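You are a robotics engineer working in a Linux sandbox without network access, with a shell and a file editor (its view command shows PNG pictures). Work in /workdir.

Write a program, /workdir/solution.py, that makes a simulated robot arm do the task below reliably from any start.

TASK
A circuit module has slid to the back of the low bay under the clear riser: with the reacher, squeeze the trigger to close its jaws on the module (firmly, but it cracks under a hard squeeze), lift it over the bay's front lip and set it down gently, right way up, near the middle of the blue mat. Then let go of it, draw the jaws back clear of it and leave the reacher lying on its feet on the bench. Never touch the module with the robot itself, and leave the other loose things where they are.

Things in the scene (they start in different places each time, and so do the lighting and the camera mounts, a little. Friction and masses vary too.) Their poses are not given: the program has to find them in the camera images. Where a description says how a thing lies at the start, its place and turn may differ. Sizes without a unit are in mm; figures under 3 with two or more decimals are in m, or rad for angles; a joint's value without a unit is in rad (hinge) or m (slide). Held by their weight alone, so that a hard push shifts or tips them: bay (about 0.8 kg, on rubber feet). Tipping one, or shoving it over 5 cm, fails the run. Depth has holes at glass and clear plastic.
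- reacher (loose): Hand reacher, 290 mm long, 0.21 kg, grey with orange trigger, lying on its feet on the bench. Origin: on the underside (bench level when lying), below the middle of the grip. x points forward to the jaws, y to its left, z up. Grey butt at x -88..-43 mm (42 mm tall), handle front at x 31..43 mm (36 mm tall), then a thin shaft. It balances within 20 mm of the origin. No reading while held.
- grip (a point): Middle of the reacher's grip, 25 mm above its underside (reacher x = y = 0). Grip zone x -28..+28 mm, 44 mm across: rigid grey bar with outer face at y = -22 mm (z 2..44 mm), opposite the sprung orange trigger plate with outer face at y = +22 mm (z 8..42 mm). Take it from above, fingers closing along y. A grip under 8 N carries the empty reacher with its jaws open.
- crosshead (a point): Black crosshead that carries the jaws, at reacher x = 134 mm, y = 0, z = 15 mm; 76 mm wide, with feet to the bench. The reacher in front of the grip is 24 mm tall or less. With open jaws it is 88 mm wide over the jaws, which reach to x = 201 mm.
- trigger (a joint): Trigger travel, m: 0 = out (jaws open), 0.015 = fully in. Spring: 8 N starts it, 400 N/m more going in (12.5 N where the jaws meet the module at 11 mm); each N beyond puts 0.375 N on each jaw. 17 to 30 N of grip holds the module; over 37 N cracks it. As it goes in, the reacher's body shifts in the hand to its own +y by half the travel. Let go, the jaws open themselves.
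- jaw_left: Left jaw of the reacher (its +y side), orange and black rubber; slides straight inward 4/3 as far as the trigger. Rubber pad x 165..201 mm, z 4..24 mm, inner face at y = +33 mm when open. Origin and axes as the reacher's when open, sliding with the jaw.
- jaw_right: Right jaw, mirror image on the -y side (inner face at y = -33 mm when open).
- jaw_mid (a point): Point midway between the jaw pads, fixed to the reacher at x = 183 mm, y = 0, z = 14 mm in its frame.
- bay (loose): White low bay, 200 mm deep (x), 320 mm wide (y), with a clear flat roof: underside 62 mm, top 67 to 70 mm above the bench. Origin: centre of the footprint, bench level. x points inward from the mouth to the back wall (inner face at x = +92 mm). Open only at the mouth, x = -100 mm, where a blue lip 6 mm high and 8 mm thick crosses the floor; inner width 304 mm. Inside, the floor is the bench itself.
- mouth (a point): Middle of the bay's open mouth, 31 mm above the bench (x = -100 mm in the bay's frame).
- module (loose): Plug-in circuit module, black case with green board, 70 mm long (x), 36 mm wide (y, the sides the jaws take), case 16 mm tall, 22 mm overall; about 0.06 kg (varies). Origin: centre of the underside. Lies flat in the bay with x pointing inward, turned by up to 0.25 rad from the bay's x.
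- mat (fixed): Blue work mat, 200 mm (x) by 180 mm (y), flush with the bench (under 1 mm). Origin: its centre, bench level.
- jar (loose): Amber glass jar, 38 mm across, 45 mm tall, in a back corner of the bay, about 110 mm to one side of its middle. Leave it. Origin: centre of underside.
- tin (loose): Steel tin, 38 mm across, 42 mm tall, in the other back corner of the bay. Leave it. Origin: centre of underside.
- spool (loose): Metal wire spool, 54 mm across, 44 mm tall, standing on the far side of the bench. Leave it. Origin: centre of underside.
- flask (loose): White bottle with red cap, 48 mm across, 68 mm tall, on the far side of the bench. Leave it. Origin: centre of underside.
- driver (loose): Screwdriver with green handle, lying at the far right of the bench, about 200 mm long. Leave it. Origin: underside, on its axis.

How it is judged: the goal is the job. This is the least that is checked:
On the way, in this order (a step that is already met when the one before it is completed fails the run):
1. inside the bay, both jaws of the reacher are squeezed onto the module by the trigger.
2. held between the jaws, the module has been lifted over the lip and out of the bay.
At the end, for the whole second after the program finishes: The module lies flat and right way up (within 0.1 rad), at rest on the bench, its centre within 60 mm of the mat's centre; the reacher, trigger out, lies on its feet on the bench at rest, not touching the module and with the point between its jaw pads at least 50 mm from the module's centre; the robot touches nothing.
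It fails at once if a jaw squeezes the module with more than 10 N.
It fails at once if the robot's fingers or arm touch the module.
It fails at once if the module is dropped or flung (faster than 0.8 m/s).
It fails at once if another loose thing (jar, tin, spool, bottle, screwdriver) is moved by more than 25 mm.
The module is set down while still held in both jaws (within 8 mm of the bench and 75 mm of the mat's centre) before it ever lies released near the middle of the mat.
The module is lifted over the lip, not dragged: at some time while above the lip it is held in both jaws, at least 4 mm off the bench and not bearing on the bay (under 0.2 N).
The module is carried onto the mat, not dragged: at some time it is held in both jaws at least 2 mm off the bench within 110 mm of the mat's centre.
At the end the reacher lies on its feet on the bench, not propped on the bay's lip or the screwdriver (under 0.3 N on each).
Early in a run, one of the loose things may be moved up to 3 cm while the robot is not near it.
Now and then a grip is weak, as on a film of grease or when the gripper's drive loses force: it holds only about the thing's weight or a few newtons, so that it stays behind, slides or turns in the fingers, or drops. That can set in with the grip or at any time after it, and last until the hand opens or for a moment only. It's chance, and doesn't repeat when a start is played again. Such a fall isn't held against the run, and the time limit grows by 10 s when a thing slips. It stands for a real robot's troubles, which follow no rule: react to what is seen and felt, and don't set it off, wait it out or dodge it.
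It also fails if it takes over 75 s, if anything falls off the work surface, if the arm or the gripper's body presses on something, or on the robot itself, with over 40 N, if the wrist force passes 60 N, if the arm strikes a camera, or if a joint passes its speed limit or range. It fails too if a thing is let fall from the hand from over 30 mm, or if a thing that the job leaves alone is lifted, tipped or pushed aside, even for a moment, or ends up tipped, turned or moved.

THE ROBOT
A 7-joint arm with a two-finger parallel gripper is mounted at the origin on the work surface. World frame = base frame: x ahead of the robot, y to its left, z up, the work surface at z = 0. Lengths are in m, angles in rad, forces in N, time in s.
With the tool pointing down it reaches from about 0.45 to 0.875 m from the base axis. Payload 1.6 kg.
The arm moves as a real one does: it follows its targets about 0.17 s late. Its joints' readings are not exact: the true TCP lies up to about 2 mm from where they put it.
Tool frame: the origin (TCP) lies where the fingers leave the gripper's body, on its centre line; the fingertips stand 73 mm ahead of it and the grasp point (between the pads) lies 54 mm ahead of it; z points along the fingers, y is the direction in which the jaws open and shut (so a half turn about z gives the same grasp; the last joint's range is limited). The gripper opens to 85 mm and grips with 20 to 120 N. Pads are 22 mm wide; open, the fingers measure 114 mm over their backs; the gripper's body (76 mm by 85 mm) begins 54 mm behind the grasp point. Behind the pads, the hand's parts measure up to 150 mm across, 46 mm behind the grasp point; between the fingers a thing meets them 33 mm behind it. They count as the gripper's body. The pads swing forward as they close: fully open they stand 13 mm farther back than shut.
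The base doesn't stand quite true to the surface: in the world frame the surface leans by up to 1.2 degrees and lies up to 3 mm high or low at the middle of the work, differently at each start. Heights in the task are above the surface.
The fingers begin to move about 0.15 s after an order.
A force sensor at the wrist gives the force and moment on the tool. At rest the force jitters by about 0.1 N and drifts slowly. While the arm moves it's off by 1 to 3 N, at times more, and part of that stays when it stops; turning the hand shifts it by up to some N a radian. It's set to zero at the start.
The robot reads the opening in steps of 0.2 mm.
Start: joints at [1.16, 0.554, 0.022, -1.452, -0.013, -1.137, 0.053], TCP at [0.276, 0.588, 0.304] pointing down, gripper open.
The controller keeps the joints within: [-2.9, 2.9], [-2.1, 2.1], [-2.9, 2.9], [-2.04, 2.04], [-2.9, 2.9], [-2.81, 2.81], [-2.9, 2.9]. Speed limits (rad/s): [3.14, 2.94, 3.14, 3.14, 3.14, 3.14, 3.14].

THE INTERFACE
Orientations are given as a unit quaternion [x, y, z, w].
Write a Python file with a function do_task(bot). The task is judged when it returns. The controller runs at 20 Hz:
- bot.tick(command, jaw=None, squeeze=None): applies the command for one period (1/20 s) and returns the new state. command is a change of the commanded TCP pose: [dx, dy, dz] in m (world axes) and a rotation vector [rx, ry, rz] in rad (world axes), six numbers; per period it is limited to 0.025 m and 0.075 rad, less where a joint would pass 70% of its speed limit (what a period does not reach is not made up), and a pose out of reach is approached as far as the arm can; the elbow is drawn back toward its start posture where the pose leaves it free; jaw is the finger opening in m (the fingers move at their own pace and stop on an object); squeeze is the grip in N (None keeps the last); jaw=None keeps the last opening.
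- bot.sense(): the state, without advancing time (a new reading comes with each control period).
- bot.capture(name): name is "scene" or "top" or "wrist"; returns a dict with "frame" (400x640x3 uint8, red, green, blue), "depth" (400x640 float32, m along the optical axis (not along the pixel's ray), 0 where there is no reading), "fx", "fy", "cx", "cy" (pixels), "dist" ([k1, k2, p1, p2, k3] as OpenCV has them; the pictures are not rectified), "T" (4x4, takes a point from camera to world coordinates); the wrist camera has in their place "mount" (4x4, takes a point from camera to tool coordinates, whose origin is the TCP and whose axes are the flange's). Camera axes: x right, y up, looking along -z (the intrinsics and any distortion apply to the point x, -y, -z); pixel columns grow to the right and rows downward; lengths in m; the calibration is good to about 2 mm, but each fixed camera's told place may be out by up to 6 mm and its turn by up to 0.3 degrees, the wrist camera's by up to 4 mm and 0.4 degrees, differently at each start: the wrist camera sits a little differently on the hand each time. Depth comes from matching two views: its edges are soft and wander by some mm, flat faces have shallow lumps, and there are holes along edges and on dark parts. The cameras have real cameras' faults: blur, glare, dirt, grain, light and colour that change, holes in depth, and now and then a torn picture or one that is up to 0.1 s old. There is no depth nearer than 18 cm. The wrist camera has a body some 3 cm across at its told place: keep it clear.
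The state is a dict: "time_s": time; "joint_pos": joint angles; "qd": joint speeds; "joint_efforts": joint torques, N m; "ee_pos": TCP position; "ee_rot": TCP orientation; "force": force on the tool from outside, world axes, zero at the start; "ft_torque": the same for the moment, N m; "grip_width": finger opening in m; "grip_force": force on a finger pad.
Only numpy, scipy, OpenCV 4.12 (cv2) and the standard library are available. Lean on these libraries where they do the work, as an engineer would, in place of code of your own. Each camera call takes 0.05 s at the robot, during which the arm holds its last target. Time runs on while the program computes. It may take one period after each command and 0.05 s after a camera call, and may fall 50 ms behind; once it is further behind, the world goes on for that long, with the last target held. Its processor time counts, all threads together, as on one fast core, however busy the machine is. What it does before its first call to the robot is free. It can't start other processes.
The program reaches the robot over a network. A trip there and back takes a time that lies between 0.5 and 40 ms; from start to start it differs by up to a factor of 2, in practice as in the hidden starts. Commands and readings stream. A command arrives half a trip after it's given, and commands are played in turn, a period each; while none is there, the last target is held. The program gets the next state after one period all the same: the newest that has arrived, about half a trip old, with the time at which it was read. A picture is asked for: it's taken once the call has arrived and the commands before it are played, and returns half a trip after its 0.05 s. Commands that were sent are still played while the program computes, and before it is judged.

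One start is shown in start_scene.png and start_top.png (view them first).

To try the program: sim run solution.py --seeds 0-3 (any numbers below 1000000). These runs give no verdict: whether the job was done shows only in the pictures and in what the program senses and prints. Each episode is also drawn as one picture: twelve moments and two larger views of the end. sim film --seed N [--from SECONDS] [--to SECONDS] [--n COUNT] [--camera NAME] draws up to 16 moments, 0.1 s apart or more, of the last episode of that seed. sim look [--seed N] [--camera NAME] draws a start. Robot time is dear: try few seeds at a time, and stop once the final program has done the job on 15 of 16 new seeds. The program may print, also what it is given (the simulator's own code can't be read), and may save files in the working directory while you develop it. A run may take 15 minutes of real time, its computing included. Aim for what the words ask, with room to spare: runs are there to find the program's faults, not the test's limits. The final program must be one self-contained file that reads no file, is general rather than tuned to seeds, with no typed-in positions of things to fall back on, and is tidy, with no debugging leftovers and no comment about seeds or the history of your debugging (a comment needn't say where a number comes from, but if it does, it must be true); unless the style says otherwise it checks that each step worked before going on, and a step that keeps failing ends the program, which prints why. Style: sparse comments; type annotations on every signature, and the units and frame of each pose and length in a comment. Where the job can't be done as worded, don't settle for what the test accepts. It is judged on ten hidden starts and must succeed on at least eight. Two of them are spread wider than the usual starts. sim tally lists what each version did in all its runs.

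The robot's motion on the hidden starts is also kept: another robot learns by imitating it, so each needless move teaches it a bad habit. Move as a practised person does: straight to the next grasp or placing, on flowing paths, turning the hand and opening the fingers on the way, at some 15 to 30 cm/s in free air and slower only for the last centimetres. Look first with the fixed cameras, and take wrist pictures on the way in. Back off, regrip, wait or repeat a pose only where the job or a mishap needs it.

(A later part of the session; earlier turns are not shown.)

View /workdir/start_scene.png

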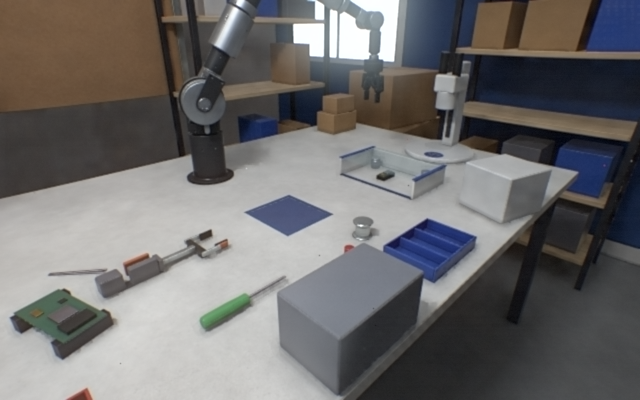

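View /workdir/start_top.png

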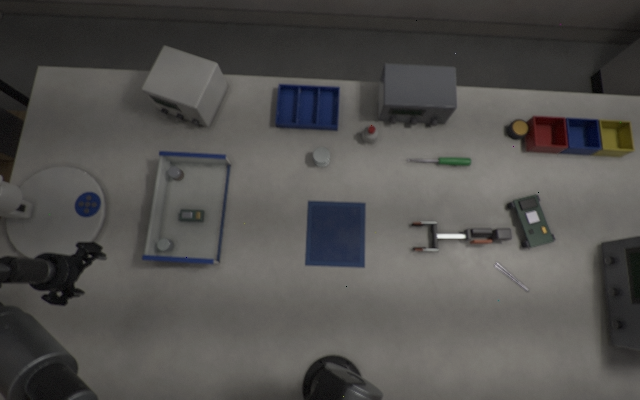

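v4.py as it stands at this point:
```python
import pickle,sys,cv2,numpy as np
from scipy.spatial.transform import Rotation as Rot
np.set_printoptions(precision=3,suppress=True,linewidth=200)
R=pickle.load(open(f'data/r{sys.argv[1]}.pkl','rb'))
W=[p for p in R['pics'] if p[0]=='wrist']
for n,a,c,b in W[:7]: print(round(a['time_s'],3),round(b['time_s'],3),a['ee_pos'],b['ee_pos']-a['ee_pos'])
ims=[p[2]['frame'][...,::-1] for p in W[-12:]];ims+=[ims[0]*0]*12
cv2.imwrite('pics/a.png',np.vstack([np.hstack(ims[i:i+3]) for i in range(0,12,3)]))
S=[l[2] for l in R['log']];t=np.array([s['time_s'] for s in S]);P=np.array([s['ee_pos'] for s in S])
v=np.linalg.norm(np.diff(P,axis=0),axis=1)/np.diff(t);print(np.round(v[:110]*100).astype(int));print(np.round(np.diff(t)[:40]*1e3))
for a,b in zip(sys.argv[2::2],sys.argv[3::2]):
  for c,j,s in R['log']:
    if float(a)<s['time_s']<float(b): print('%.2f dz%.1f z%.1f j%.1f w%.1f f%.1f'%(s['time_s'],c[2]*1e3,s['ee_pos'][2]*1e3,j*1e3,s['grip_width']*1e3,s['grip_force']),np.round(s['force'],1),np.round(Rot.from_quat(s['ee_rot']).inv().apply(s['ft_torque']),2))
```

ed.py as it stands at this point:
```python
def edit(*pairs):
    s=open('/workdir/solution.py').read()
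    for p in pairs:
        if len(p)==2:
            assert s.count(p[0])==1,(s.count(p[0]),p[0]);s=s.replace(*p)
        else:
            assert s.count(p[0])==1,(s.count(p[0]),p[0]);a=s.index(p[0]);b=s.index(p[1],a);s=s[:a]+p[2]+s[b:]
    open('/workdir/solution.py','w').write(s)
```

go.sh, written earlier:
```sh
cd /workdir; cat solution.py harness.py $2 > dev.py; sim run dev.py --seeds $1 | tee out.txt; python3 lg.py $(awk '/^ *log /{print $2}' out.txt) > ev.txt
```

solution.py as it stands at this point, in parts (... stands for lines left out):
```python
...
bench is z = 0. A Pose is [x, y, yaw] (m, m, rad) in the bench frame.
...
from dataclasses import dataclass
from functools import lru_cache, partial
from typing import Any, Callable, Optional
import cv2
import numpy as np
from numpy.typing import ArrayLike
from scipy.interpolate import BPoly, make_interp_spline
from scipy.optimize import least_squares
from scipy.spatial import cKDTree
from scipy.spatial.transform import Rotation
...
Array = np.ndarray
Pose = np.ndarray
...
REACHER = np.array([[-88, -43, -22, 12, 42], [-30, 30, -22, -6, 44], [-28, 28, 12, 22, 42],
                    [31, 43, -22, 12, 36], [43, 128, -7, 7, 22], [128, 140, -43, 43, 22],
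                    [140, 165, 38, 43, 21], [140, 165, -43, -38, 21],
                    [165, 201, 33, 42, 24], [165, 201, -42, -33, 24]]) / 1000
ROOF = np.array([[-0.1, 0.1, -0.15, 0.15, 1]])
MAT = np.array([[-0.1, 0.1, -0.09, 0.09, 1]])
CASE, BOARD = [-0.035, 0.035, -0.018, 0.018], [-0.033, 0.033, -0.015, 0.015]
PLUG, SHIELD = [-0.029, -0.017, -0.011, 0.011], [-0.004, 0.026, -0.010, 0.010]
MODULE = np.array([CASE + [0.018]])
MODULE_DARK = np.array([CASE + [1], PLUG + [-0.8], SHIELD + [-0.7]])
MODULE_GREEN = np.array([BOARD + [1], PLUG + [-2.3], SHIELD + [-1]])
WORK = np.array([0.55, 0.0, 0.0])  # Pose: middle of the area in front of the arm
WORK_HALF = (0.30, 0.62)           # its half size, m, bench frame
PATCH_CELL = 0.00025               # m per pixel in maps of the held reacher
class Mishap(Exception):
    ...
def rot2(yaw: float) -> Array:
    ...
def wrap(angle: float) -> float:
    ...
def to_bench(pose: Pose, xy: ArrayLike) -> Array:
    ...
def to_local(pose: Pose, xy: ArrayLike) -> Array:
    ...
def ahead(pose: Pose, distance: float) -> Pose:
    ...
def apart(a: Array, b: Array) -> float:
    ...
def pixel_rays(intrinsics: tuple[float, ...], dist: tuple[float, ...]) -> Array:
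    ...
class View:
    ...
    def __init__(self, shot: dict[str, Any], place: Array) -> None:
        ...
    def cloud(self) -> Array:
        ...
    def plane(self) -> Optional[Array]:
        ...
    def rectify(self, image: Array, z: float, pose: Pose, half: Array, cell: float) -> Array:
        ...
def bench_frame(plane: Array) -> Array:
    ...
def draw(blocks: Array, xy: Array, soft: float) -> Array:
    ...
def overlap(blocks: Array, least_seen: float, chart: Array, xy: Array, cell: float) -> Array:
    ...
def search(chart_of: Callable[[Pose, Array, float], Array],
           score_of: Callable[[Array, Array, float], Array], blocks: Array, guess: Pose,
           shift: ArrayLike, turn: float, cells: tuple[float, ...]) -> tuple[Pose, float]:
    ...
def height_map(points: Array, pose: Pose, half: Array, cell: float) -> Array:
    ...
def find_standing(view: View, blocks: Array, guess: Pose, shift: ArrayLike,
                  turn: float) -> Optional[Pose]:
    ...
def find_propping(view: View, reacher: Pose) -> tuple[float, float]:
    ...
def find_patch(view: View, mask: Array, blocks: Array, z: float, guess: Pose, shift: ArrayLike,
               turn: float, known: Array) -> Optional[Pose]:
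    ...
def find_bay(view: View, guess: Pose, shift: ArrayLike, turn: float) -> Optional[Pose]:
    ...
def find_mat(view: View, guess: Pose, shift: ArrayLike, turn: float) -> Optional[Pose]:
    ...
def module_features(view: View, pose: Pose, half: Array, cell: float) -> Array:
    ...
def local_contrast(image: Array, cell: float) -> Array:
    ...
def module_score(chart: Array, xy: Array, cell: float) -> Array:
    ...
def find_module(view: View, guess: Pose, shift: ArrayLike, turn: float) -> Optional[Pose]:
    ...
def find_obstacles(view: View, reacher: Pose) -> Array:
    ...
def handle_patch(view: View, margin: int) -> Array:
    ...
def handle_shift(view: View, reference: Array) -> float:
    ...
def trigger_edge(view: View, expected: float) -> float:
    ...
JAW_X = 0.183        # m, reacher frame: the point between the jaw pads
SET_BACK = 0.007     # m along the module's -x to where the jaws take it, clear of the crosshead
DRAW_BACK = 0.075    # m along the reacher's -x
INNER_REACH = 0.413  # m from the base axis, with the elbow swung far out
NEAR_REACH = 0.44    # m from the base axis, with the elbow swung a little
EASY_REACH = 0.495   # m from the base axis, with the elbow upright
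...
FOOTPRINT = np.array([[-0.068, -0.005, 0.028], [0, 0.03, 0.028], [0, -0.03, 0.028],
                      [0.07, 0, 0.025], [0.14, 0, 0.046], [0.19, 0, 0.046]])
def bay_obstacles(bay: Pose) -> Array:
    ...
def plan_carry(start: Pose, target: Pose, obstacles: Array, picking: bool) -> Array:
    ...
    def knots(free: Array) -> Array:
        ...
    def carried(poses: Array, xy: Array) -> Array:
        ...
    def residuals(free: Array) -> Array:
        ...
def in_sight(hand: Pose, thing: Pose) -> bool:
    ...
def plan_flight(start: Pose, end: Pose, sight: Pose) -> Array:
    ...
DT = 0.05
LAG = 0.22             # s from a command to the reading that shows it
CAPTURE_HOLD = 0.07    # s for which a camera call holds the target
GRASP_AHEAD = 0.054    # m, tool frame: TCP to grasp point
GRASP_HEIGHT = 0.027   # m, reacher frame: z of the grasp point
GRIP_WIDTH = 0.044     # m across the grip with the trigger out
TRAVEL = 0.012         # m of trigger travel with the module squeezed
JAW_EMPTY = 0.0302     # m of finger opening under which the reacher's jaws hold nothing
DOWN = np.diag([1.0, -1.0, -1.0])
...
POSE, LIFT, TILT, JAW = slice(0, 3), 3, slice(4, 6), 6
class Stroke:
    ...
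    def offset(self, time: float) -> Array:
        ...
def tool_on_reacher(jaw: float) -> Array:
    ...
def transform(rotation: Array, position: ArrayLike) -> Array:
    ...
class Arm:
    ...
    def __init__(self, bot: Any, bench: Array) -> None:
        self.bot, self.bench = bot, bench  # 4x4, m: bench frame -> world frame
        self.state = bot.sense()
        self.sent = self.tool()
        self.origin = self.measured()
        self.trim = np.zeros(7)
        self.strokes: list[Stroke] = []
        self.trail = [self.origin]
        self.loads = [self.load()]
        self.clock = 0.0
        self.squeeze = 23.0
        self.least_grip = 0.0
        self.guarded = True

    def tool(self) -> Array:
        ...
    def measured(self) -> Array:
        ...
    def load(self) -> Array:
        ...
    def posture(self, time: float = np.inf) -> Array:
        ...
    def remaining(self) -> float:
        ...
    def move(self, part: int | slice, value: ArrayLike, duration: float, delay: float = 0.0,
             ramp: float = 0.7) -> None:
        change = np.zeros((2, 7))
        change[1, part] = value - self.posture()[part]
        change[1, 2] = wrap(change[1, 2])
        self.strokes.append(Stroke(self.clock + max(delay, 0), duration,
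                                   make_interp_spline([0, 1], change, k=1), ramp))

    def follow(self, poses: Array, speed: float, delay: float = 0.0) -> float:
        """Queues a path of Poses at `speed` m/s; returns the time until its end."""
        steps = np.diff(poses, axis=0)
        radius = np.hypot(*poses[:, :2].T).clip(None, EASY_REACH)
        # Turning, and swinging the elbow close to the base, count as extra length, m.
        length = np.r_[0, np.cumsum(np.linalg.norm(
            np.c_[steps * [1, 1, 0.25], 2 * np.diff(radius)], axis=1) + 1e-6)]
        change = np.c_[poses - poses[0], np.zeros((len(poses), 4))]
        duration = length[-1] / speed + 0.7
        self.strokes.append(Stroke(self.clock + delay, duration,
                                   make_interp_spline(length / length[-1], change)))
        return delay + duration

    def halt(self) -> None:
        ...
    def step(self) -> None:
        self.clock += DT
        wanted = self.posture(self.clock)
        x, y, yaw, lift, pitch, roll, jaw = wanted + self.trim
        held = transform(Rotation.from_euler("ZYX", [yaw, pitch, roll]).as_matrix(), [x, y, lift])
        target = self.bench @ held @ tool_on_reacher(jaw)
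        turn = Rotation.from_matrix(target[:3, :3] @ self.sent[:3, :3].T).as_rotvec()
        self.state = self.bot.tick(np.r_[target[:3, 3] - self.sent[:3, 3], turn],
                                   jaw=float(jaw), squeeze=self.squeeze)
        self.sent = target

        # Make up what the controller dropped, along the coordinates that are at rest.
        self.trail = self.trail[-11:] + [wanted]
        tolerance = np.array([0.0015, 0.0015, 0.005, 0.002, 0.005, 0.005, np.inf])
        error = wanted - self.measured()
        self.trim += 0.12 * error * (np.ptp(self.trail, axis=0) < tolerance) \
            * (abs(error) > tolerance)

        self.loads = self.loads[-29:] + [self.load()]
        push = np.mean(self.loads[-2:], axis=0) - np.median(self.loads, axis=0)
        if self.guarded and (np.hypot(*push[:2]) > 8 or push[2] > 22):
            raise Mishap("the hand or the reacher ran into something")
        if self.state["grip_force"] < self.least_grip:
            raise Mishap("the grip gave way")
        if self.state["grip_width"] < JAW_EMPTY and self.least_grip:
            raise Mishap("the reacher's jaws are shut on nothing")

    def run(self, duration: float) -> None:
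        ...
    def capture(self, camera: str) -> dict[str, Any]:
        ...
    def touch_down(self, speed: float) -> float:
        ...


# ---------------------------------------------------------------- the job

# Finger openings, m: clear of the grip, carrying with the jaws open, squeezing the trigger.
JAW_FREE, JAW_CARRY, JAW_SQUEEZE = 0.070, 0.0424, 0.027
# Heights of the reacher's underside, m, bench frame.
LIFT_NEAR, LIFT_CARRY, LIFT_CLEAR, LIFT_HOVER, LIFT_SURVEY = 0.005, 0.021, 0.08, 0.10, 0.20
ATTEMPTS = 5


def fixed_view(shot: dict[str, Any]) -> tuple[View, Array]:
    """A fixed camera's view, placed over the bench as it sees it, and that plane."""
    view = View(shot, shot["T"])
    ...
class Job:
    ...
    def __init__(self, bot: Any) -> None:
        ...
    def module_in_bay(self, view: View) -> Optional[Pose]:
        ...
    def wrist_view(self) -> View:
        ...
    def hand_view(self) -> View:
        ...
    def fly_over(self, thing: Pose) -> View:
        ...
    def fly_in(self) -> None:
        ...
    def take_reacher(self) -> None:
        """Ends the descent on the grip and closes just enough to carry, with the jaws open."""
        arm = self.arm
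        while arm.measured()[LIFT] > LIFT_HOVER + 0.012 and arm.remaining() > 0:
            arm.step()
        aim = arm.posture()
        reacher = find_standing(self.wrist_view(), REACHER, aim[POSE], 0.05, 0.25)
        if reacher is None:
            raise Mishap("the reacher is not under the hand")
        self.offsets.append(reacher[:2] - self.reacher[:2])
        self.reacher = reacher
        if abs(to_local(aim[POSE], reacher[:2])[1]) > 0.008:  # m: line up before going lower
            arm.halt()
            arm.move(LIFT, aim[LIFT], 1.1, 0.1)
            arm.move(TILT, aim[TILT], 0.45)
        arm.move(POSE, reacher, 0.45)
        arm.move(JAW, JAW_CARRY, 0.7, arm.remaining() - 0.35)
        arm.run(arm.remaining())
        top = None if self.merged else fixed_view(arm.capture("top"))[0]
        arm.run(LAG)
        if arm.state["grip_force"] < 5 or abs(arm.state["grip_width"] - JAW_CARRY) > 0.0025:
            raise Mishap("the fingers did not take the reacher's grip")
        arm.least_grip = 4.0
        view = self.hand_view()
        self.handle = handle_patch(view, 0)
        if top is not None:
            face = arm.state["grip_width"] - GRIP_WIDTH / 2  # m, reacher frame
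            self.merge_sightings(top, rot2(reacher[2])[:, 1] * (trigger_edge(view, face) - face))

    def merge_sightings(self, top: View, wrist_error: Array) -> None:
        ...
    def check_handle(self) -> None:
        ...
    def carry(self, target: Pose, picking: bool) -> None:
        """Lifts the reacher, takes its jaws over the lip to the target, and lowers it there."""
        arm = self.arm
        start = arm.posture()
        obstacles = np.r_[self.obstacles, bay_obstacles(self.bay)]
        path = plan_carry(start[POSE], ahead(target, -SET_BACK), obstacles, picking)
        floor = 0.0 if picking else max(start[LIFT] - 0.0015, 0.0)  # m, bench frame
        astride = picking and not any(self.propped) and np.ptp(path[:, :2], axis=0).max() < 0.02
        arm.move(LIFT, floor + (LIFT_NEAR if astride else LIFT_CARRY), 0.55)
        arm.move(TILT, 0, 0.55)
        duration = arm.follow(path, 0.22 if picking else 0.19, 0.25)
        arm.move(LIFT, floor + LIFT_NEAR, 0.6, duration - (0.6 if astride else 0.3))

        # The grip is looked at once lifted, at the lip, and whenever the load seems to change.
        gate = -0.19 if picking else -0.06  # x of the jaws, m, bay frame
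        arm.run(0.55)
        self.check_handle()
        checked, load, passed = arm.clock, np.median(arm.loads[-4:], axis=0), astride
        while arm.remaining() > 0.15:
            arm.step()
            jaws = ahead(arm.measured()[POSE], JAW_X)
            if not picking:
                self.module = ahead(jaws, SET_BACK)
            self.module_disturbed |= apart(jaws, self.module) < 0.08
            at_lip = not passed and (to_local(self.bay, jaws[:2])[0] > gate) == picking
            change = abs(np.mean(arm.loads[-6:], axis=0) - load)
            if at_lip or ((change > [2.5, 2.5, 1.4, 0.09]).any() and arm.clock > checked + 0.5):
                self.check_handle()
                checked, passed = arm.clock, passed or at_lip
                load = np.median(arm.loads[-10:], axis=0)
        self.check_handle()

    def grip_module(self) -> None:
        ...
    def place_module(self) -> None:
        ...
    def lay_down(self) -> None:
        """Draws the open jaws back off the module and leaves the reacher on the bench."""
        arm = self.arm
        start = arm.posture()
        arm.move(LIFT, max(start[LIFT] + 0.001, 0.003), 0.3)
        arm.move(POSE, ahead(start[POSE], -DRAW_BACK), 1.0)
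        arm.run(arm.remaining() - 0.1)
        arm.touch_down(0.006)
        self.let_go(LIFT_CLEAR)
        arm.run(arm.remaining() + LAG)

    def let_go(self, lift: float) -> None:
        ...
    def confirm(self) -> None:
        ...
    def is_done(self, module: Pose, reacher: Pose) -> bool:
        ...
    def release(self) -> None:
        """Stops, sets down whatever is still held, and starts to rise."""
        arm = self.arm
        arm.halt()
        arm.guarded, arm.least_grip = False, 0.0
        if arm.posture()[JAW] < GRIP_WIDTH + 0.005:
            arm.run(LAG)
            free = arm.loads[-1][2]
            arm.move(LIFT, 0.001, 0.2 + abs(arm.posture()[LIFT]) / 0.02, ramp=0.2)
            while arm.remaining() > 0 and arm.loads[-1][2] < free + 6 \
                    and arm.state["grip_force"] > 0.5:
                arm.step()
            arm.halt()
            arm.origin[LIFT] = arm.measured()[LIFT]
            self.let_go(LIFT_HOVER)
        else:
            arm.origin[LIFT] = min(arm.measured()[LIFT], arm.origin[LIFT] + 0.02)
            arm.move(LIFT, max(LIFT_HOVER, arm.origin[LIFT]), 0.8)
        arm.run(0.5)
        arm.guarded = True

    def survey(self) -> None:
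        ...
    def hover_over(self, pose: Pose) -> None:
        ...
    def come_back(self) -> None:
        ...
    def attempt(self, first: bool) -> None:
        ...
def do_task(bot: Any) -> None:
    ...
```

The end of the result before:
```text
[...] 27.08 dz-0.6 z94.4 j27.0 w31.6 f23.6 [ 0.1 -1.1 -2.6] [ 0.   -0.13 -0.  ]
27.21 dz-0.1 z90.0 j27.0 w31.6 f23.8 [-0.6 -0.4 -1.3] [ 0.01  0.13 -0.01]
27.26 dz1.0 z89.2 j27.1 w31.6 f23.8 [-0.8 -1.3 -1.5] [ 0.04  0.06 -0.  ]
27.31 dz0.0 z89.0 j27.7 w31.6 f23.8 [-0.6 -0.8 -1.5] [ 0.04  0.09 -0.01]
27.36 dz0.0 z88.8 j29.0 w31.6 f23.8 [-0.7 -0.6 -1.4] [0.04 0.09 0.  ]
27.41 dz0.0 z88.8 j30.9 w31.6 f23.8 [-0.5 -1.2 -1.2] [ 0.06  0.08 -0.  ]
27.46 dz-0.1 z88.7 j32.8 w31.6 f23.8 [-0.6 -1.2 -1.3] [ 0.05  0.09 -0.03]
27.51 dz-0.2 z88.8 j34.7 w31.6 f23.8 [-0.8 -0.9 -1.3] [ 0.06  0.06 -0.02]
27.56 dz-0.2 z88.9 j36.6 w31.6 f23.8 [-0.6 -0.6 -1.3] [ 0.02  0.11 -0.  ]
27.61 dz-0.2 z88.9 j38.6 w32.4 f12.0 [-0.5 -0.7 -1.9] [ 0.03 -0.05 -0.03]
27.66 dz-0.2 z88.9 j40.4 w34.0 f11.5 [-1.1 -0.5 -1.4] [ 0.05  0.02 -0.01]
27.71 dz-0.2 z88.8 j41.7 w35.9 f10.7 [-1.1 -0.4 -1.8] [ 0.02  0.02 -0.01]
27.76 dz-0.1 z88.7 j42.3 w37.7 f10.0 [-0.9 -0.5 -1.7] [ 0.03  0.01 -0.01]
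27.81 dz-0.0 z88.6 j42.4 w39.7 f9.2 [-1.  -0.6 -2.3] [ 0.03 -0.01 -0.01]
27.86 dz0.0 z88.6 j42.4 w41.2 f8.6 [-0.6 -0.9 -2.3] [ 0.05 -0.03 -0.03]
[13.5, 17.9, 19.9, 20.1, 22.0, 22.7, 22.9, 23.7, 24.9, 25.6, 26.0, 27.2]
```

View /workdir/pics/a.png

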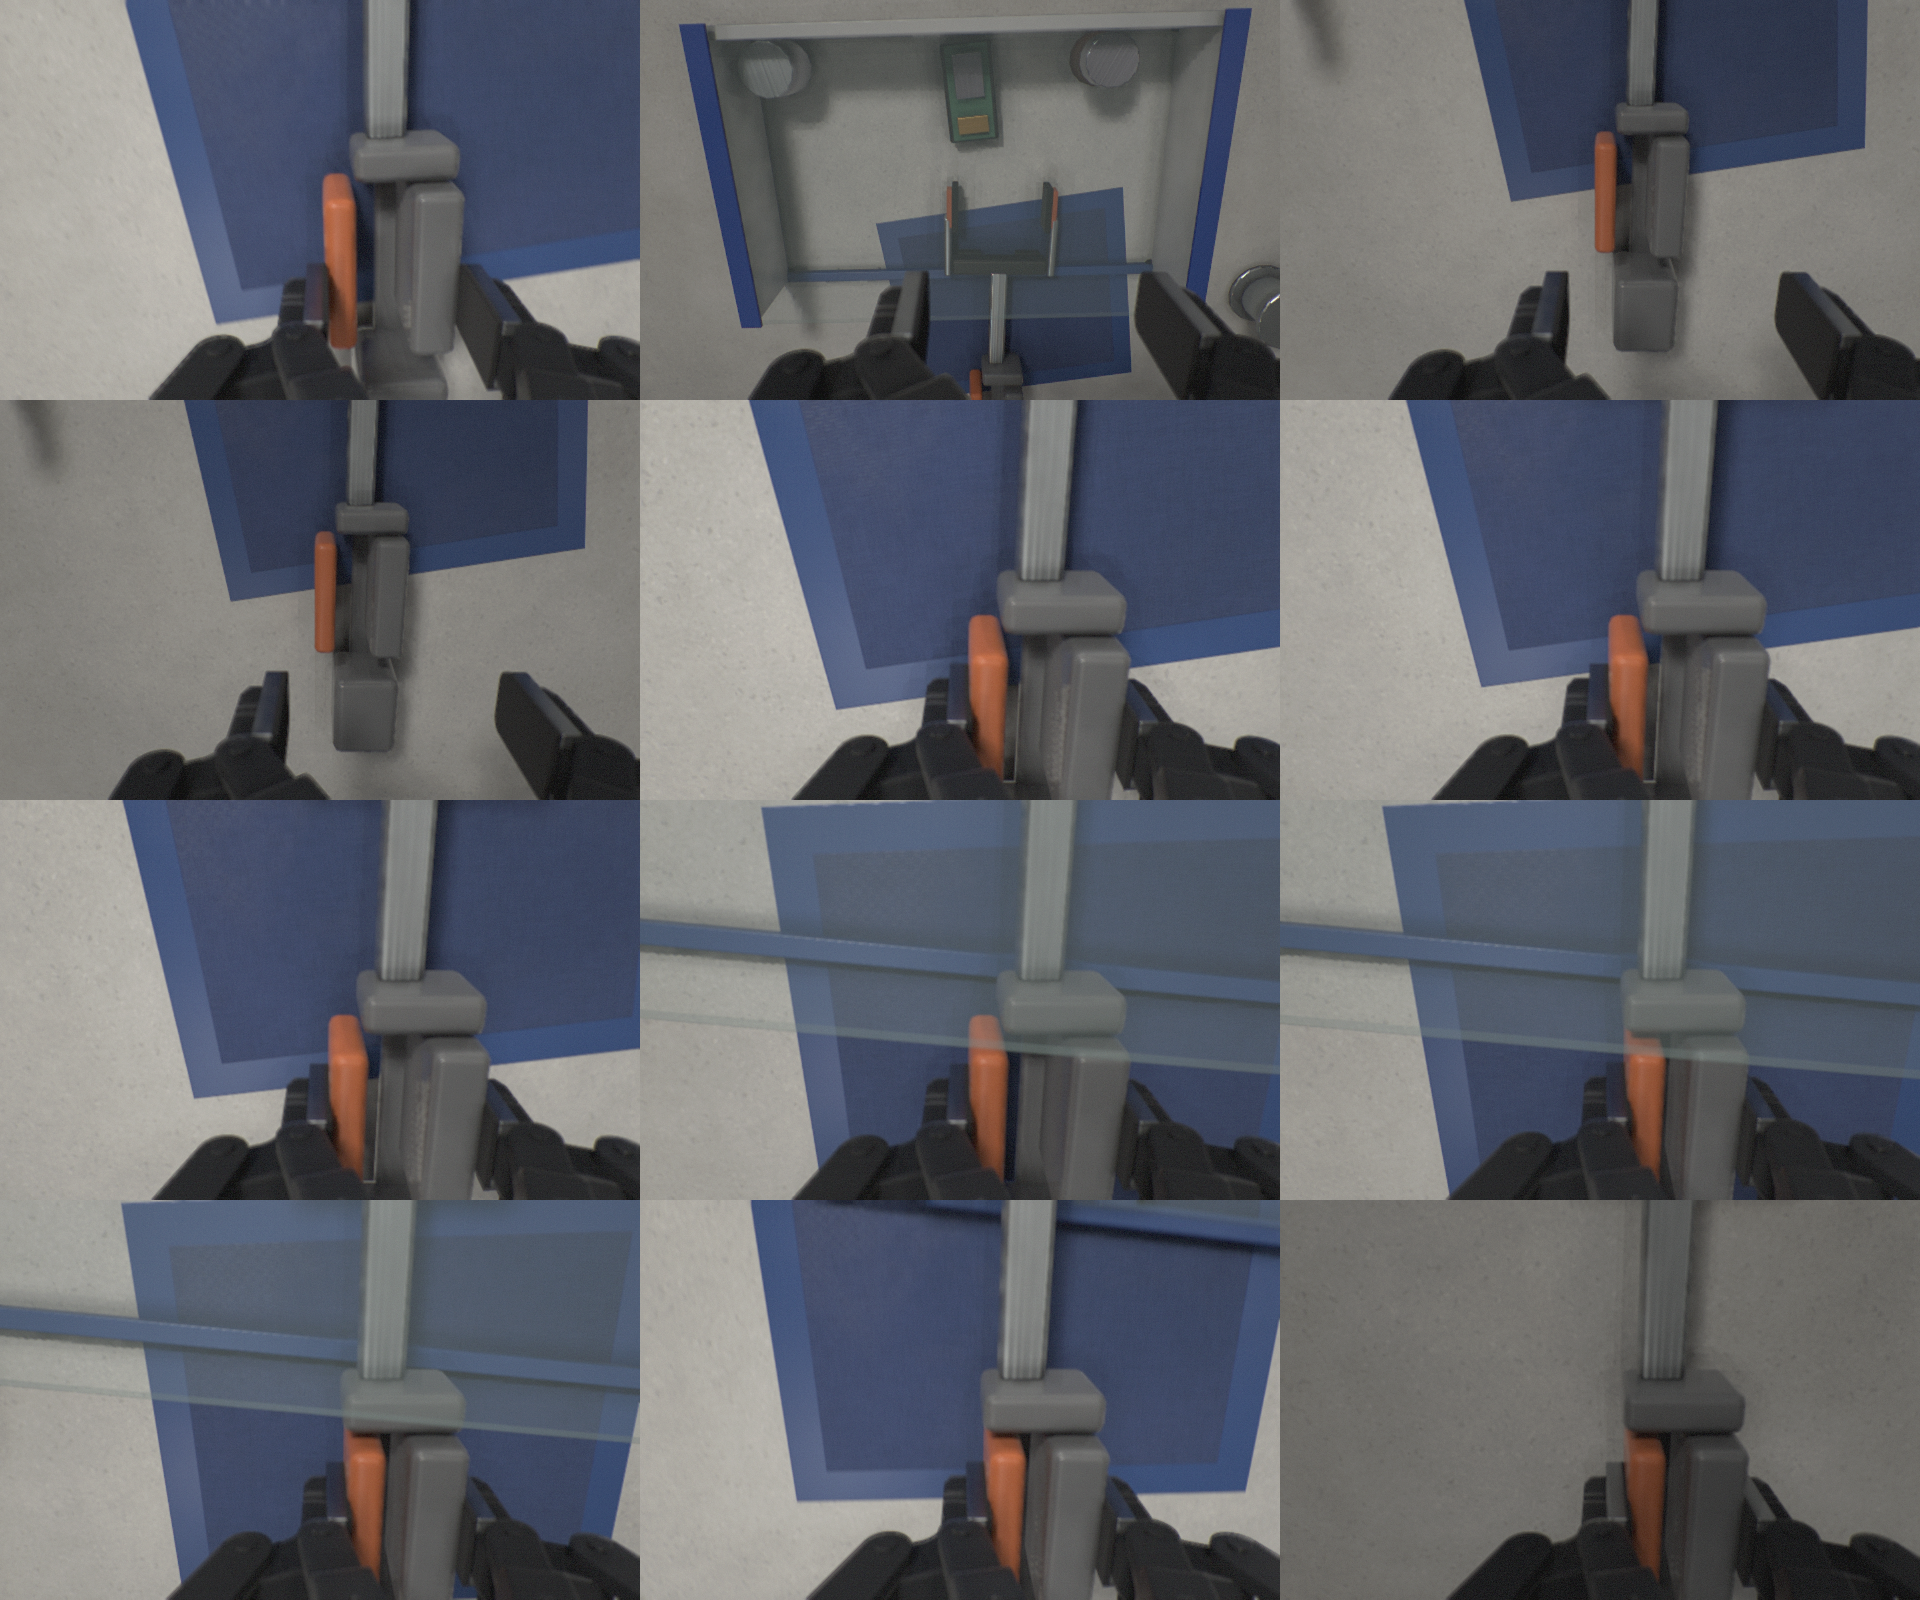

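```bash
cd /workdir; python3 v4.py 88467 12.2 13.95 | tail -n +12; cat > nz.py <<'E'
import pickle,sys,numpy as np
from scipy.spatial.transform import Rotation as Rot
np.set_printoptions(precision=2,suppress=True,linewidth=200)
for h in sys.argv[1:]:
    R=pickle.load(open(f'data/r{h}.pkl','rb'));S=[l[2] for l in R['log']];J=np.array([l[1] for l in R['log']])
    L=np.array([np.r_[s['force'],Rot.from_quat(s['ee_rot']).inv().apply(s['ft_torque'])[1]] for s in S]);z=np.array([s['ee_pos'][2] for s in S]);t=np.array([s['time_s'] for s in S])
    v=np.array([np.hypot(*l[0][:2]) for l in R['log']])
    P=np.array([L[max(0,i-1):i+1].mean(0)-np.median(L[max(0,i-29):i+1],0) for i in range(len(L))])
    out=[]
    for nm,m in(('free',(J>.06)&(v>.001)),('in',(abs(J-.0424)<1e-4)&(v>.003)),('out',(J<.028)&(v>.003))):
        out.append('%s h%.1f'%(nm,np.hypot(*P[m,:2].T).max())+(' fz %s tau %s'%(np.percentile(L[m,2],[0,50,100]),np.percentile(L[m,3],[0,50,100])) if nm!='free' else ''))
    print(h,' | '.join(out))
E
python3 nz.py 81893 15908 88467 19079; sim tally
```

```text
12.21 dz1.6 z84.4 j27.0 w31.6 f23.9 [-0.3 -0.2 -1.5] [ 0.04  0.16 -0.01]
12.26 dz2.6 z84.4 j27.0 w31.6 f23.9 [-0.4 -0.1 -1.7] [ 0.03  0.13 -0.01]
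12.31 dz3.3 z84.7 j27.0 w31.6 f23.8 [-0.3 -0.1 -2.4] [0.01 0.04 0.01]
12.36 dz3.6 z85.5 j27.0 w31.6 f23.6 [-0.4 -0.2 -3.3] [ 0.02 -0.14 -0.  ]
12.41 dz3.3 z87.2 j27.0 w31.6 f23.6 [-0.1 -0.4 -2.9] [ 0.01 -0.12  0.  ]
12.46 dz2.6 z89.8 j27.0 w31.6 f23.6 [-0.1 -0.2 -3.1] [-0.01 -0.1  -0.  ]
12.51 dz1.6 z93.0 j27.0 w31.6 f23.6 [-0.4 -0.4 -2.8] [-0.   -0.1  -0.02]
12.56 dz0.6 z96.4 j27.0 w31.6 f23.6 [-0.6 -0.2 -2.9] [ 0.01 -0.11 -0.02]
12.61 dz0.1 z99.4 j44.3 w31.6 f23.6 [-0.5  0.1 -2.3] [ 0.03 -0.1  -0.02]
12.66 dz-0.1 z101.7 j44.3 w31.6 f23.6 [-0.1 -0.5 -2.2] [ 0.   -0.07 -0.  ]
12.79 dz-0.1 z104.2 j44.3 w37.5 f9.4 [-0.6 -0.3 -1. ] [0.03 0.05 0.03]
12.84 dz-0.1 z104.7 j44.3 w43.8 f7.8 [ 0.1  0.2 -1.9] [-0.04  0.   -0.02]
12.89 dz-0.1 z105.1 j44.3 w44.3 f0.1 [-0.7 -0.1 -0.3] [ 0.07 -0.01 -0.  ]
12.94 dz-0.1 z105.2 j44.3 w44.3 f0.4 [-2.  -1.4  0.9] [ 0.21 -0.13 -0.02]
12.99 dz-0.1 z105.0 j44.3 w44.3 f0.2 [-1.6  0.4 -0.3] [ 0.06  0.04 -0.01]
13.04 dz-0.1 z104.7 j44.3 w44.3 f0.1 [-1.   0.1 -0.2] [ 0.06 -0.01 -0.01]
13.09 dz-0.1 z104.4 j44.3 w44.3 f0.2 [-0.7  0.9 -0. ] [ 0.11  0.04 -0.  ]
13.14 dz-0.1 z104.1 j44.3 w44.3 f2.0 [-0.2  3.4  0.3] [ 0.03  0.59 -0.04]
13.19 dz-0.4 z103.9 j44.3 w44.3 f5.8 [-1.7  4.7  4.2] [ 0.37  0.8  -0.19]
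13.24 dz-0.1 z103.8 j44.3 w44.3 f5.8 [-1.1  4.3  4.3] [ 0.32  0.72 -0.16]
13.29 dz-0.2 z103.7 j44.3 w44.3 f5.9 [-1.9  5.4  4.4] [ 0.39  0.85 -0.18]
13.43 dz-0.3 z103.3 j44.3 w44.3 f4.1 [-0.1  2.2  5.3] [ 0.19  0.58 -0.03]
13.56 dz-0.1 z102.8 j44.3 w44.3 f3.3 [-1.3  3.4  5.8] [ 0.21  0.73 -0.02]
13.61 dz0.0 z102.6 j44.3 w44.3 f3.4 [-0.6  2.6  3.3] [ 0.16  0.48 -0.04]
13.66 dz0.0 z102.6 j44.3 w44.3 f3.3 [-0.5  2.1  3.3] [ 0.16  0.55 -0.03]
13.71 dz0.0 z102.5 j44.3 w44.3 f3.2 [-0.8  2.5  3.6] [0.15 0.56 0.  ]
13.76 dz-0.0 z102.4 j44.3 w44.3 f3.1 [-0.2  2.1  4. ] [ 0.14  0.58 -0.02]
13.81 dz-0.3 z102.4 j44.3 w44.3 f2.9 [-0.4  2.8  3.6] [ 0.15  0.59 -0.02]
13.86 dz-0.7 z102.3 j44.3 w44.3 f2.6 [-0.9  3.2  3. ] [ 0.2   0.59 -0.04]
13.91 dz-1.2 z102.2 j44.3 w44.3 f2.5 [-0.9  2.4  3.8] [ 0.21  0.47 -0.02]
81893 free h1.9 | in h1.8 fz [-3.25 -2.08 -0.63] tau [-0.06  0.03  0.16] | out h1.5 fz [-3.67 -2.68 -1.96] tau [-0.22 -0.09 -0.02]
15908 free h1.8 | in h1.6 fz [-3.18 -2.09 -0.86] tau [-0.07  0.02  0.14] | out h1.5 fz [-3.87 -2.65 -1.59] tau [-0.16 -0.07 -0.03]
88467 free h1.6 | in h1.3 fz [-3.23 -2.08 -1.12] tau [-0.09 -0.02  0.09] | out h0.9 fz [-5.18 -2.78 -1.74] tau [-0.22 -0.1  -0.05]
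19079 free h1.5 | in h1.7 fz [-3.66 -2.39 -1.39] tau [-0.06  0.03  0.19] | out h1.3 fz [-4.18 -3.25 -2.41] tau [-0.23 -0.12 -0.03]
version 1, grab.py: 16 runs, on seeds 0-15; peak wrist force 0 N, highest fall 0 mm, largest shift of a thing to be left alone 0 mm
version 2, ex.py: 1 runs, on seeds 1; peak wrist force 60 N, highest fall 0 mm, largest shift of a thing to be left alone 0 mm
version 3, ex.py: 1 runs, on seeds 1; peak wrist force 28 N, highest fall 0 mm, largest shift of a thing to be left alone 0 mm
version 4, ex.py: 1 runs, on seeds 1; peak wrist force 11 N, highest fall 0 mm, largest shift of a thing to be left alone 0 mm
version 5, ex2.py: 1 runs, on seeds 0; peak wrist force 0 N, highest fall 0 mm, largest shift of a thing to be left alone 0 mm
version 6, dev.py: 1 runs, on seeds 1; peak wrist force 16 N, highest fall 0 mm, largest shift of a thing to be left alone 0 mm
version 7, dev.py: 4 runs, on seeds 1,5,9,13; peak wrist force 15 N, highest fall 0 mm, largest shift of a thing to be left alone 0 mm
version 8, dev.py: 4 runs, on seeds 1,5,9,13; peak wrist force 14 N, highest fall 13 mm, largest shift of a thing to be left alone 56 mm
The program as it stands hasn't run.
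```

```bash
cd /workdir; python3 - <<'E'
from ed import edit
edit(
("    def follow(self","        change = np.c_[poses",'''    def follow(self, poses: Array, speed: float, delay: float = 0.0,
               care: ArrayLike = 1.0) -> float:
        """Queues a path of Poses at speed / care m/s; returns the time until its end."""
        steps = np.diff(poses, axis=0)
        radius = np.hypot(*poses[:, :2].T).clip(None, EASY_REACH)
        # Turning, and swinging the elbow close to the base, count as extra length, m.
        length = np.r_[0, np.cumsum(care * np.linalg.norm(
            np.c_[steps * [1, 1, 0.25], 2 * np.diff(radius)], axis=1) + 1e-6)]
'''),
("        # Make up what the controller","        self.loads = self.loads[-29:]",'''        # At rest, make up what the controller dropped. Tolerances: m and rad, as in a posture.
        self.trail = self.trail[-11:] + [wanted]
        tolerance = np.array([0.0015, 0.0015, 0.005, 0.003, 0.005, 0.005, np.inf])
        still = np.ptp(self.trail, axis=0) < tolerance
        if still[POSE].all():
            error = wanted - self.measured()
            self.trim += 0.12 * error * (still & (abs(error) > tolerance))

'''),
("""        if self.state["grip_force"] < self.least_grip:""","""        if self.free_moment is not None and abs(self.loads[-1][3] - self.free_moment) > 0.36:
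            raise Mishap("the reacher caught on something")
        if self.state["grip_force"] < self.least_grip:"""),
("        self.guarded = True\n\n    def tool","        self.free_moment: Optional[float] = None\n        self.guarded = True\n\n    def tool"),
("        duration = arm.follow(path, 0.22 if picking else 0.19, 0.25)\n","""        inside = [to_local(self.bay, ahead(pose, JAW_X)[:2])[0] for pose in path]  # m, bay frame
        care = np.interp(inside[1:], [-0.15, -0.06], [1, 1.7 if picking else 2.2])
        duration = arm.follow(path, 0.23 if picking else 0.20, 0.3, care)
"""),
("""        while arm.remaining() > 0.15:
            arm.step()
""","""        moment = load[3]
        while arm.remaining() > 0.15:
            arm.free_moment = moment if arm.remaining() > 0.3 else None
            arm.step()
"""),
("""axis=0)
        self.check_handle()
""","""axis=0)
        arm.free_moment = None
        self.check_handle()
"""),
("""        arm.guarded, arm.least_grip = False, 0.0
""","""        arm.guarded, arm.least_grip, arm.free_moment = False, 0.0, None
"""),
("""            arm.run(LAG)
            free = arm.loads[-1][2]
""","""            arm.move(POSE, arm.measured()[POSE], 0.15, ramp=0.01)  # take back the lead
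            arm.run(0.15 + LAG)
            free = arm.loads[-1][2]
"""),
("0.005, 0.021, 0.08","0.004, 0.021, 0.08"),
("start[LIFT] + 0.001, 0.003)","start[LIFT] + 0.001, 0.002)"),
)
E
sh go.sh 5 inj.py; awk '$1>10||/==/' ev.txt;  sim tally | tail -2; sh go.sh 20-25; cp ev.txt ev1.txt; grep -E "==|merge|plan|touch|trigger|MODULE|MAT" ev.txt | cut -c1-110; grep handle ev.txt | awk '{printf $3" "}'; echo; python3 nz.py $(awk '/^ *log /{print $2}' out.txt); sim tally | tail -2
```

```text
seed 5: ran (34.98 s, 0.24 s of it while the program computed)
  peaks (forces smoothed over 0.04 s; joint_speed as a share of its limit): {'wrist_N': 13.27, 'joint_speed': 0.23}
  printed:
    fault at 12.8
    At 13.8 s: the reacher slipped in the fingers.
    Done: the module is on the mat and the reacher lies clear of it.
    log 88467
seed 5 drawn, picture: /workdir/pics/film_30_5.png
1 run
== 88467
10.38 handle_shift 0.0 2ms
11.32 touch_down 0.1 trim [ 0.  -0.9  0.   0.   0.   0.   0. ] 33ms
12.30 grip_module (0.0316, 23.7) 283ms
12.30 plan_carry rmin 0.425 dyaw 0.09 end [ 0.4604 -0.1493  1.426 ] 23ms
12.98 handle_shift 0.0 2ms
13.62 handle_shift 11.41 5ms
13.75 handle_shift inf 3ms
18.08 search MODULE_GREEN [0.4736 0.2252 1.4344] 0.72 19ms
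19.82 search REACHER [0.4466 0.0194 1.3921] 0.97 47ms
19.95 search REACHER [0.4466 0.0194 1.3921] 0.97 39ms
21.83 plan_carry rmin 0.447 dyaw 0.01 end [0.4497 0.0367 1.4452] 18ms
22.52 handle_shift 0.0 5ms
22.69 handle_shift 0.0 4ms
23.88 handle_shift 0.0 4ms
24.82 touch_down 0.1 trim [ 0.4 -0.9  0.   0.   0.   0.   0. ] 45ms
25.81 grip_module (0.0316, 23.7) 234ms
25.81 plan_carry rmin 0.451 dyaw 0.04 end [ 0.4716 -0.1506  1.4834] 18ms
26.49 handle_shift 0.0 3ms
27.48 handle_shift 0.0 5ms
28.80 handle_shift 0.0 4ms
29.50 touch_down 2.3 trim [ 0.4 -0.9  0.   0.   0.   0.   0. ] 27ms
31.95 touch_down -0.1 trim [ 0.  -0.9  0.   0.   0.   0.   0. ] 35ms
33.43 search REACHER [ 0.4671 -0.2255  1.4834] 0.97 35ms
33.52 search MODULE [0.485  0.04   1.4858] 0.93 16ms
version 9, dev.py: 1 runs, on seeds 5; peak wrist force 13 N, highest fall 9 mm, largest shift of a thing to be left alone 0 mm
The program as it stands hasn't run.
seed 20: ran (21.73 s, 0.24 s of it while the program computed)
  peaks (forces smoothed over 0.04 s; joint_speed as a share of its limit): {'wrist_N': 11.0, 'joint_speed': 0.23}
  printed:
    Done: the module is on the mat and the reacher lies clear of it.
    log 14234
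seed 21: ran (21.77 s, 0.36 s of it while the program computed)
  peaks (forces smoothed over 0.04 s; joint_speed as a share of its limit): {'wrist_N': 13.51, 'joint_speed': 0.24}
  printed:
    Done: the module is on the mat and the reacher lies clear of it.
    log 79233
seed 22: ran (22.29 s, 0.31 s of it while the program computed)
  peaks (forces smoothed over 0.04 s; joint_speed as a share of its limit): {'wrist_N': 11.24, 'joint_speed': 0.28}
  printed:
    Done: the module is on the mat and the reacher lies clear of it.
    log 85614
seed 23: ran (22.48 s, 0.25 s of it while the program computed)
  peaks (forces smoothed over 0.04 s; joint_speed as a share of its limit): {'wrist_N': 14.35, 'joint_speed': 0.28}
  printed:
    Done: the module is on the mat and the reacher lies clear of it.
    log 77333
seed 24: ran (22.68 s, 0.24 s of it while the program computed)
  peaks (forces smoothed over 0.04 s; joint_speed as a share of its limit): {'wrist_N': 12.63, 'joint_speed': 0.24}
  printed:
    Done: the module is on the mat and the reacher lies clear of it.
    log 49033
seed 25: ran (21.72 s, 0.23 s of it while the program computed)
  peaks (forces smoothed over 0.04 s; joint_speed as a share of its limit): {'wrist_N': 13.0, 'joint_speed': 0.24}
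  printed:
    Done: the module is on the mat and the reacher lies clear of it.
    log 79173
seed 20 drawn, picture: /workdir/pics/film_36_20.png
seed 21 drawn, picture: /workdir/pics/film_36_21.png
seed 22 drawn, picture: /workdir/pics/film_36_22.png
seed 23 drawn, picture: /workdir/pics/film_36_23.png
seed 24 drawn, picture: /workdir/pics/film_36_24.png
seed 25 drawn, picture: /workdir/pics/film_36_25.png
6 run
== 14234
0.19 search MAT [ 0.43    0.009  -0.0276] 0.99 35ms
0.24 search MODULE_GREEN [0.4842 0.3674 1.8189] 0.78 18ms
1.68 search MODULE_GREEN [0.4844 0.3694 1.8189] 0.82 20ms
3.25 search MAT [ 0.43    0.009  -0.0276] 0.98 27ms
6.08 trigger_edge 0.0 0ms
6.13 search MODULE_GREEN [0.484  0.3677 1.8323] 0.77 19ms
6.13 merge_sightings (array([0.4844, 0.3694, 1.8189]), [[0.0, 0.0], [-1.1, -19.9]]) 64ms
6.13 plan_carry rmin 0.488 dyaw -0.01 end [0.53  0.185 1.813] 23ms
10.64 touch_down 2.2 trim [ 0. -2.  0.  0.  0.  0.  0.] 22ms
11.61 plan_carry rmin 0.510 dyaw 0.11 end [ 0.4955 -0.1693  1.9268] 17ms
16.07 touch_down 4.3 trim [ 0. -2.  0.  0.  0.  0.  0.] 22ms
18.82 touch_down 1.2 trim [ 0.  -2.5  0.   0.   0.   0.   0. ] 35ms
20.36 search MODULE [0.4297 0.0091 1.9287] 0.94 15ms
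== 79233
0.21 search MAT [ 0.4569  0.0631 -0.0414] 0.99 31ms
0.27 search MODULE_GREEN [0.5063 0.3403 1.2113] 0.70 19ms
1.93 search MODULE_GREEN [0.5022 0.3328 1.2113] 0.79 15ms
3.11 search MAT [ 0.4535  0.0543 -0.0414] 0.99 27ms
6.08 trigger_edge 0.0 1ms
6.14 search MODULE_GREEN [0.5063 0.3403 1.2113] 0.70 15ms
6.14 merge_sightings (array([0.5022, 0.3328, 1.2113]), [[-3.4, -8.9], [12.2, -28.9]]) 63ms
6.14 plan_carry rmin 0.455 dyaw 0.01 end [0.4367 0.1545 1.219 ] 27ms
10.98 touch_down -1.1 trim [ 0.  -1.5  0.   0.   0.   0.   0. ] 34ms
12.02 plan_carry rmin 0.448 dyaw 0.22 end [ 0.4275 -0.1324  1.4416] 47ms
16.22 touch_down 2.6 trim [ 0.  -1.5  0.   0.   0.   0.   0. ] 21ms
18.77 touch_down 0.3 trim [-0.2 -1.5  0.   0.   0.   0.   0. ] 29ms
20.33 search MODULE [0.4526 0.0531 1.4425] 0.94 18ms
== 85614
0.21 search MAT [ 0.44    0.0121 -0.0966] 0.89 35ms
0.27 search MODULE_GREEN [0.4651 0.3233 1.8018] 0.69 17ms
2.12 search MODULE_GREEN [0.4668 0.3248 1.8018] 0.85 19ms
3.26 search MAT [ 0.443   0.0118 -0.0966] 0.99 27ms
6.89 trigger_edge -0.25 0ms
6.95 search MODULE_GREEN [0.4648 0.3232 1.8152] 0.70 16ms
6.95 merge_sightings (array([0.4666, 0.3246, 1.8018]), [[3.0, -0.3], [21.1, -10.8]]) 64ms
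6.95 plan_carry rmin 0.525 dyaw -0.01 end [0.5087 0.1393 1.7937] 17ms
11.60 touch_down -0.1 trim [ 0.  -1.2  0.   0.   0.   0.   0. ] 30ms
12.58 plan_carry rmin 0.508 dyaw 0.07 end [ 0.4967 -0.1699  1.8666] 15ms
16.68 touch_down 2.9 trim [ 0.  -1.2  0.   0.   0.   0.   0. ] 22ms
19.27 touch_down 0.4 trim [ 0.  -1.5  0.   0.   0.   0.   0. ] 34ms
20.84 search MODULE [0.4369 0.0157 1.8672] 0.91 15ms
== 77333
0.20 search MAT [ 0.5098  0.0302 -0.4276] 0.97 35ms
0.26 search MODULE_GREEN [0.4546 0.2587 1.2766] 0.75 18ms
2.38 search MODULE_GREEN [0.4559 0.2597 1.2766] 0.82 16ms
3.26 search MAT [ 0.515   0.03   -0.3862] 0.99 31ms
6.33 trigger_edge 0.0 0ms
6.39 search MODULE_GREEN [0.4546 0.2587 1.2766] 0.75 18ms
6.39 merge_sightings (array([0.4559, 0.2597, 1.2766]), [[5.3, -0.2], [14.8, -16.8]]) 65ms
6.39 plan_carry rmin 0.422 dyaw 0.08 end [0.4154 0.0741 1.3592] 26ms
11.54 touch_down 0.1 trim [ 0.  -1.2  0.   0.   0.   0.   0. ] 27ms
12.53 plan_carry rmin 0.422 dyaw 0.03 end [ 0.4761 -0.1565  1.3867] 27ms
16.98 touch_down 2.7 trim [ 0.  -1.2  0.   0.   0.   0.   0. ] 19ms
19.52 touch_down 0.1 trim [ 0.  -1.2  0.   0.   0.   0.   0. ] 33ms
21.09 search MODULE [0.5086 0.0346 1.3883] 0.92 15ms
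== 49033
0.19 search MAT [0.464  0.0238 0.1241] 0.99 35ms
0.25 search MODULE_GREEN [0.3909 0.4447 1.3746] 0.68 17ms
1.45 search MODULE_GREEN [0.3968 0.4408 1.3419] 0.90 19ms
3.23 search MAT [0.4666 0.0191 0.1241] 0.99 27ms
6.04 trigger_edge 3.25 0ms
6.10 search MODULE_GREEN [0.3911 0.4457 1.3746] 0.68 18ms
6.10 merge_sightings (array([0.4   , 0.4403, 1.3419]), [[2.6, -4.7], [-11.4, -36.6]]) 63ms
6.10 plan_carry rmin 0.437 dyaw 0.04 end [0.3646 0.2536 1.3852] 27ms
11.29 touch_down 0.5 trim [ 0.  -0.9  0.   0.   0.   0.   0. ] 33ms
12.27 plan_carry rmin 0.439 dyaw 0.11 end [ 0.4546 -0.1708  1.4946] 28ms
17.26 touch_down 2.5 trim [ 0.  -0.9  0.   0.   0.   0.   0. ] 23ms
19.76 touch_down 0.1 trim [ 0.  -0.9  0.   0.   0.   0.   0. ] 33ms
21.31 search MODULE [0.4691 0.016  1.4968] 0.94 15ms
== 79173
0.19 search MAT [ 0.5189  0.0112 -0.0966] 0.98 36ms
0.24 search MODULE_GREEN [0.4247 0.2331 1.6856] 0.72 19ms
2.46 search MODULE_GREEN [0.4275 0.2309 1.6529] 0.85 19ms
3.29 search MAT [ 0.5204  0.006  -0.0966] 0.98 27ms
6.53 trigger_edge 2.75 0ms
6.58 search MODULE_GREEN [0.4247 0.2331 1.6856] 0.72 16ms
6.58 merge_sightings (array([0.4302, 0.2315, 1.6529]), [[1.5, -5.2], [18.6, -16.9]]) 62ms
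6.58 plan_carry rmin 0.449 dyaw 0.01 end [0.4474 0.0423 1.6621] 17ms
11.08 touch_down 0.7 trim [ 0. -1.  0.  0.  0.  0.  0.] 32ms
12.07 plan_carry rmin 0.449 dyaw -0.04 end [ 0.5336 -0.1801  1.6244] 17ms
16.02 touch_down 4.1 trim [ 0. -1.  0.  0.  0.  0.  0.] 19ms
18.77 touch_down 0.7 trim [ 0. -1.  0.  0.  0.  0.  0.] 42ms
20.33 search MODULE [0.5242 0.0112 1.6255] 0.95 16ms
0.0 0.0 0.0 0.0 0.0 0.25 0.0 0.0 0.0 0.0 0.0 0.0 0.0 0.0 0.0 0.0 0.0 0.0 0.0 0.0 0.0 0.0 0.0 0.0 0.0 0.0 0.0 0.0 0.0 0.0 0.0 0.0 0.0 0.0 0.0 0.0 
14234 free h1.6 | in h1.3 fz [-3.   -2.07 -0.78] tau [-0.04  0.04  0.16] | out h1.2 fz [-3.91 -2.78 -1.52] tau [-0.12 -0.05  0.  ]
79233 free h1.8 | in h1.3 fz [-3.55 -2.15 -1.3 ] tau [-0.06  0.03  0.13] | out h1.0 fz [-3.36 -2.45 -1.85] tau [-0.12 -0.05 -0.02]
85614 free h1.6 | in h1.8 fz [-2.87 -1.97 -0.49] tau [-0.07  0.01  0.14] | out h1.0 fz [-3.56 -2.53 -2.05] tau [-0.11 -0.07 -0.03]
77333 free h1.7 | in h1.7 fz [-3.41 -2.26 -1.25] tau [-0.07  0.03  0.14] | out h1.1 fz [-3.87 -2.91 -1.69] tau [-0.13 -0.08 -0.04]
49033 free h1.5 | in h1.6 fz [-3.24 -2.07 -0.33] tau [-0.04  0.02  0.14] | out h1.1 fz [-3.37 -2.63 -1.43] tau [-0.12 -0.06 -0.01]
79173 free h1.9 | in h1.2 fz [-3.08 -1.98 -0.83] tau [-0.06  0.03  0.15] | out h1.2 fz [-3.6  -2.4  -1.65] tau [-0.15 -0.09 -0.05]
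version 10, dev.py: 6 runs, on seeds 20-25; peak wrist force 14 N, highest fall 0 mm, largest shift of a thing to be left alone 0 mm
The program as it stands hasn't run.
```

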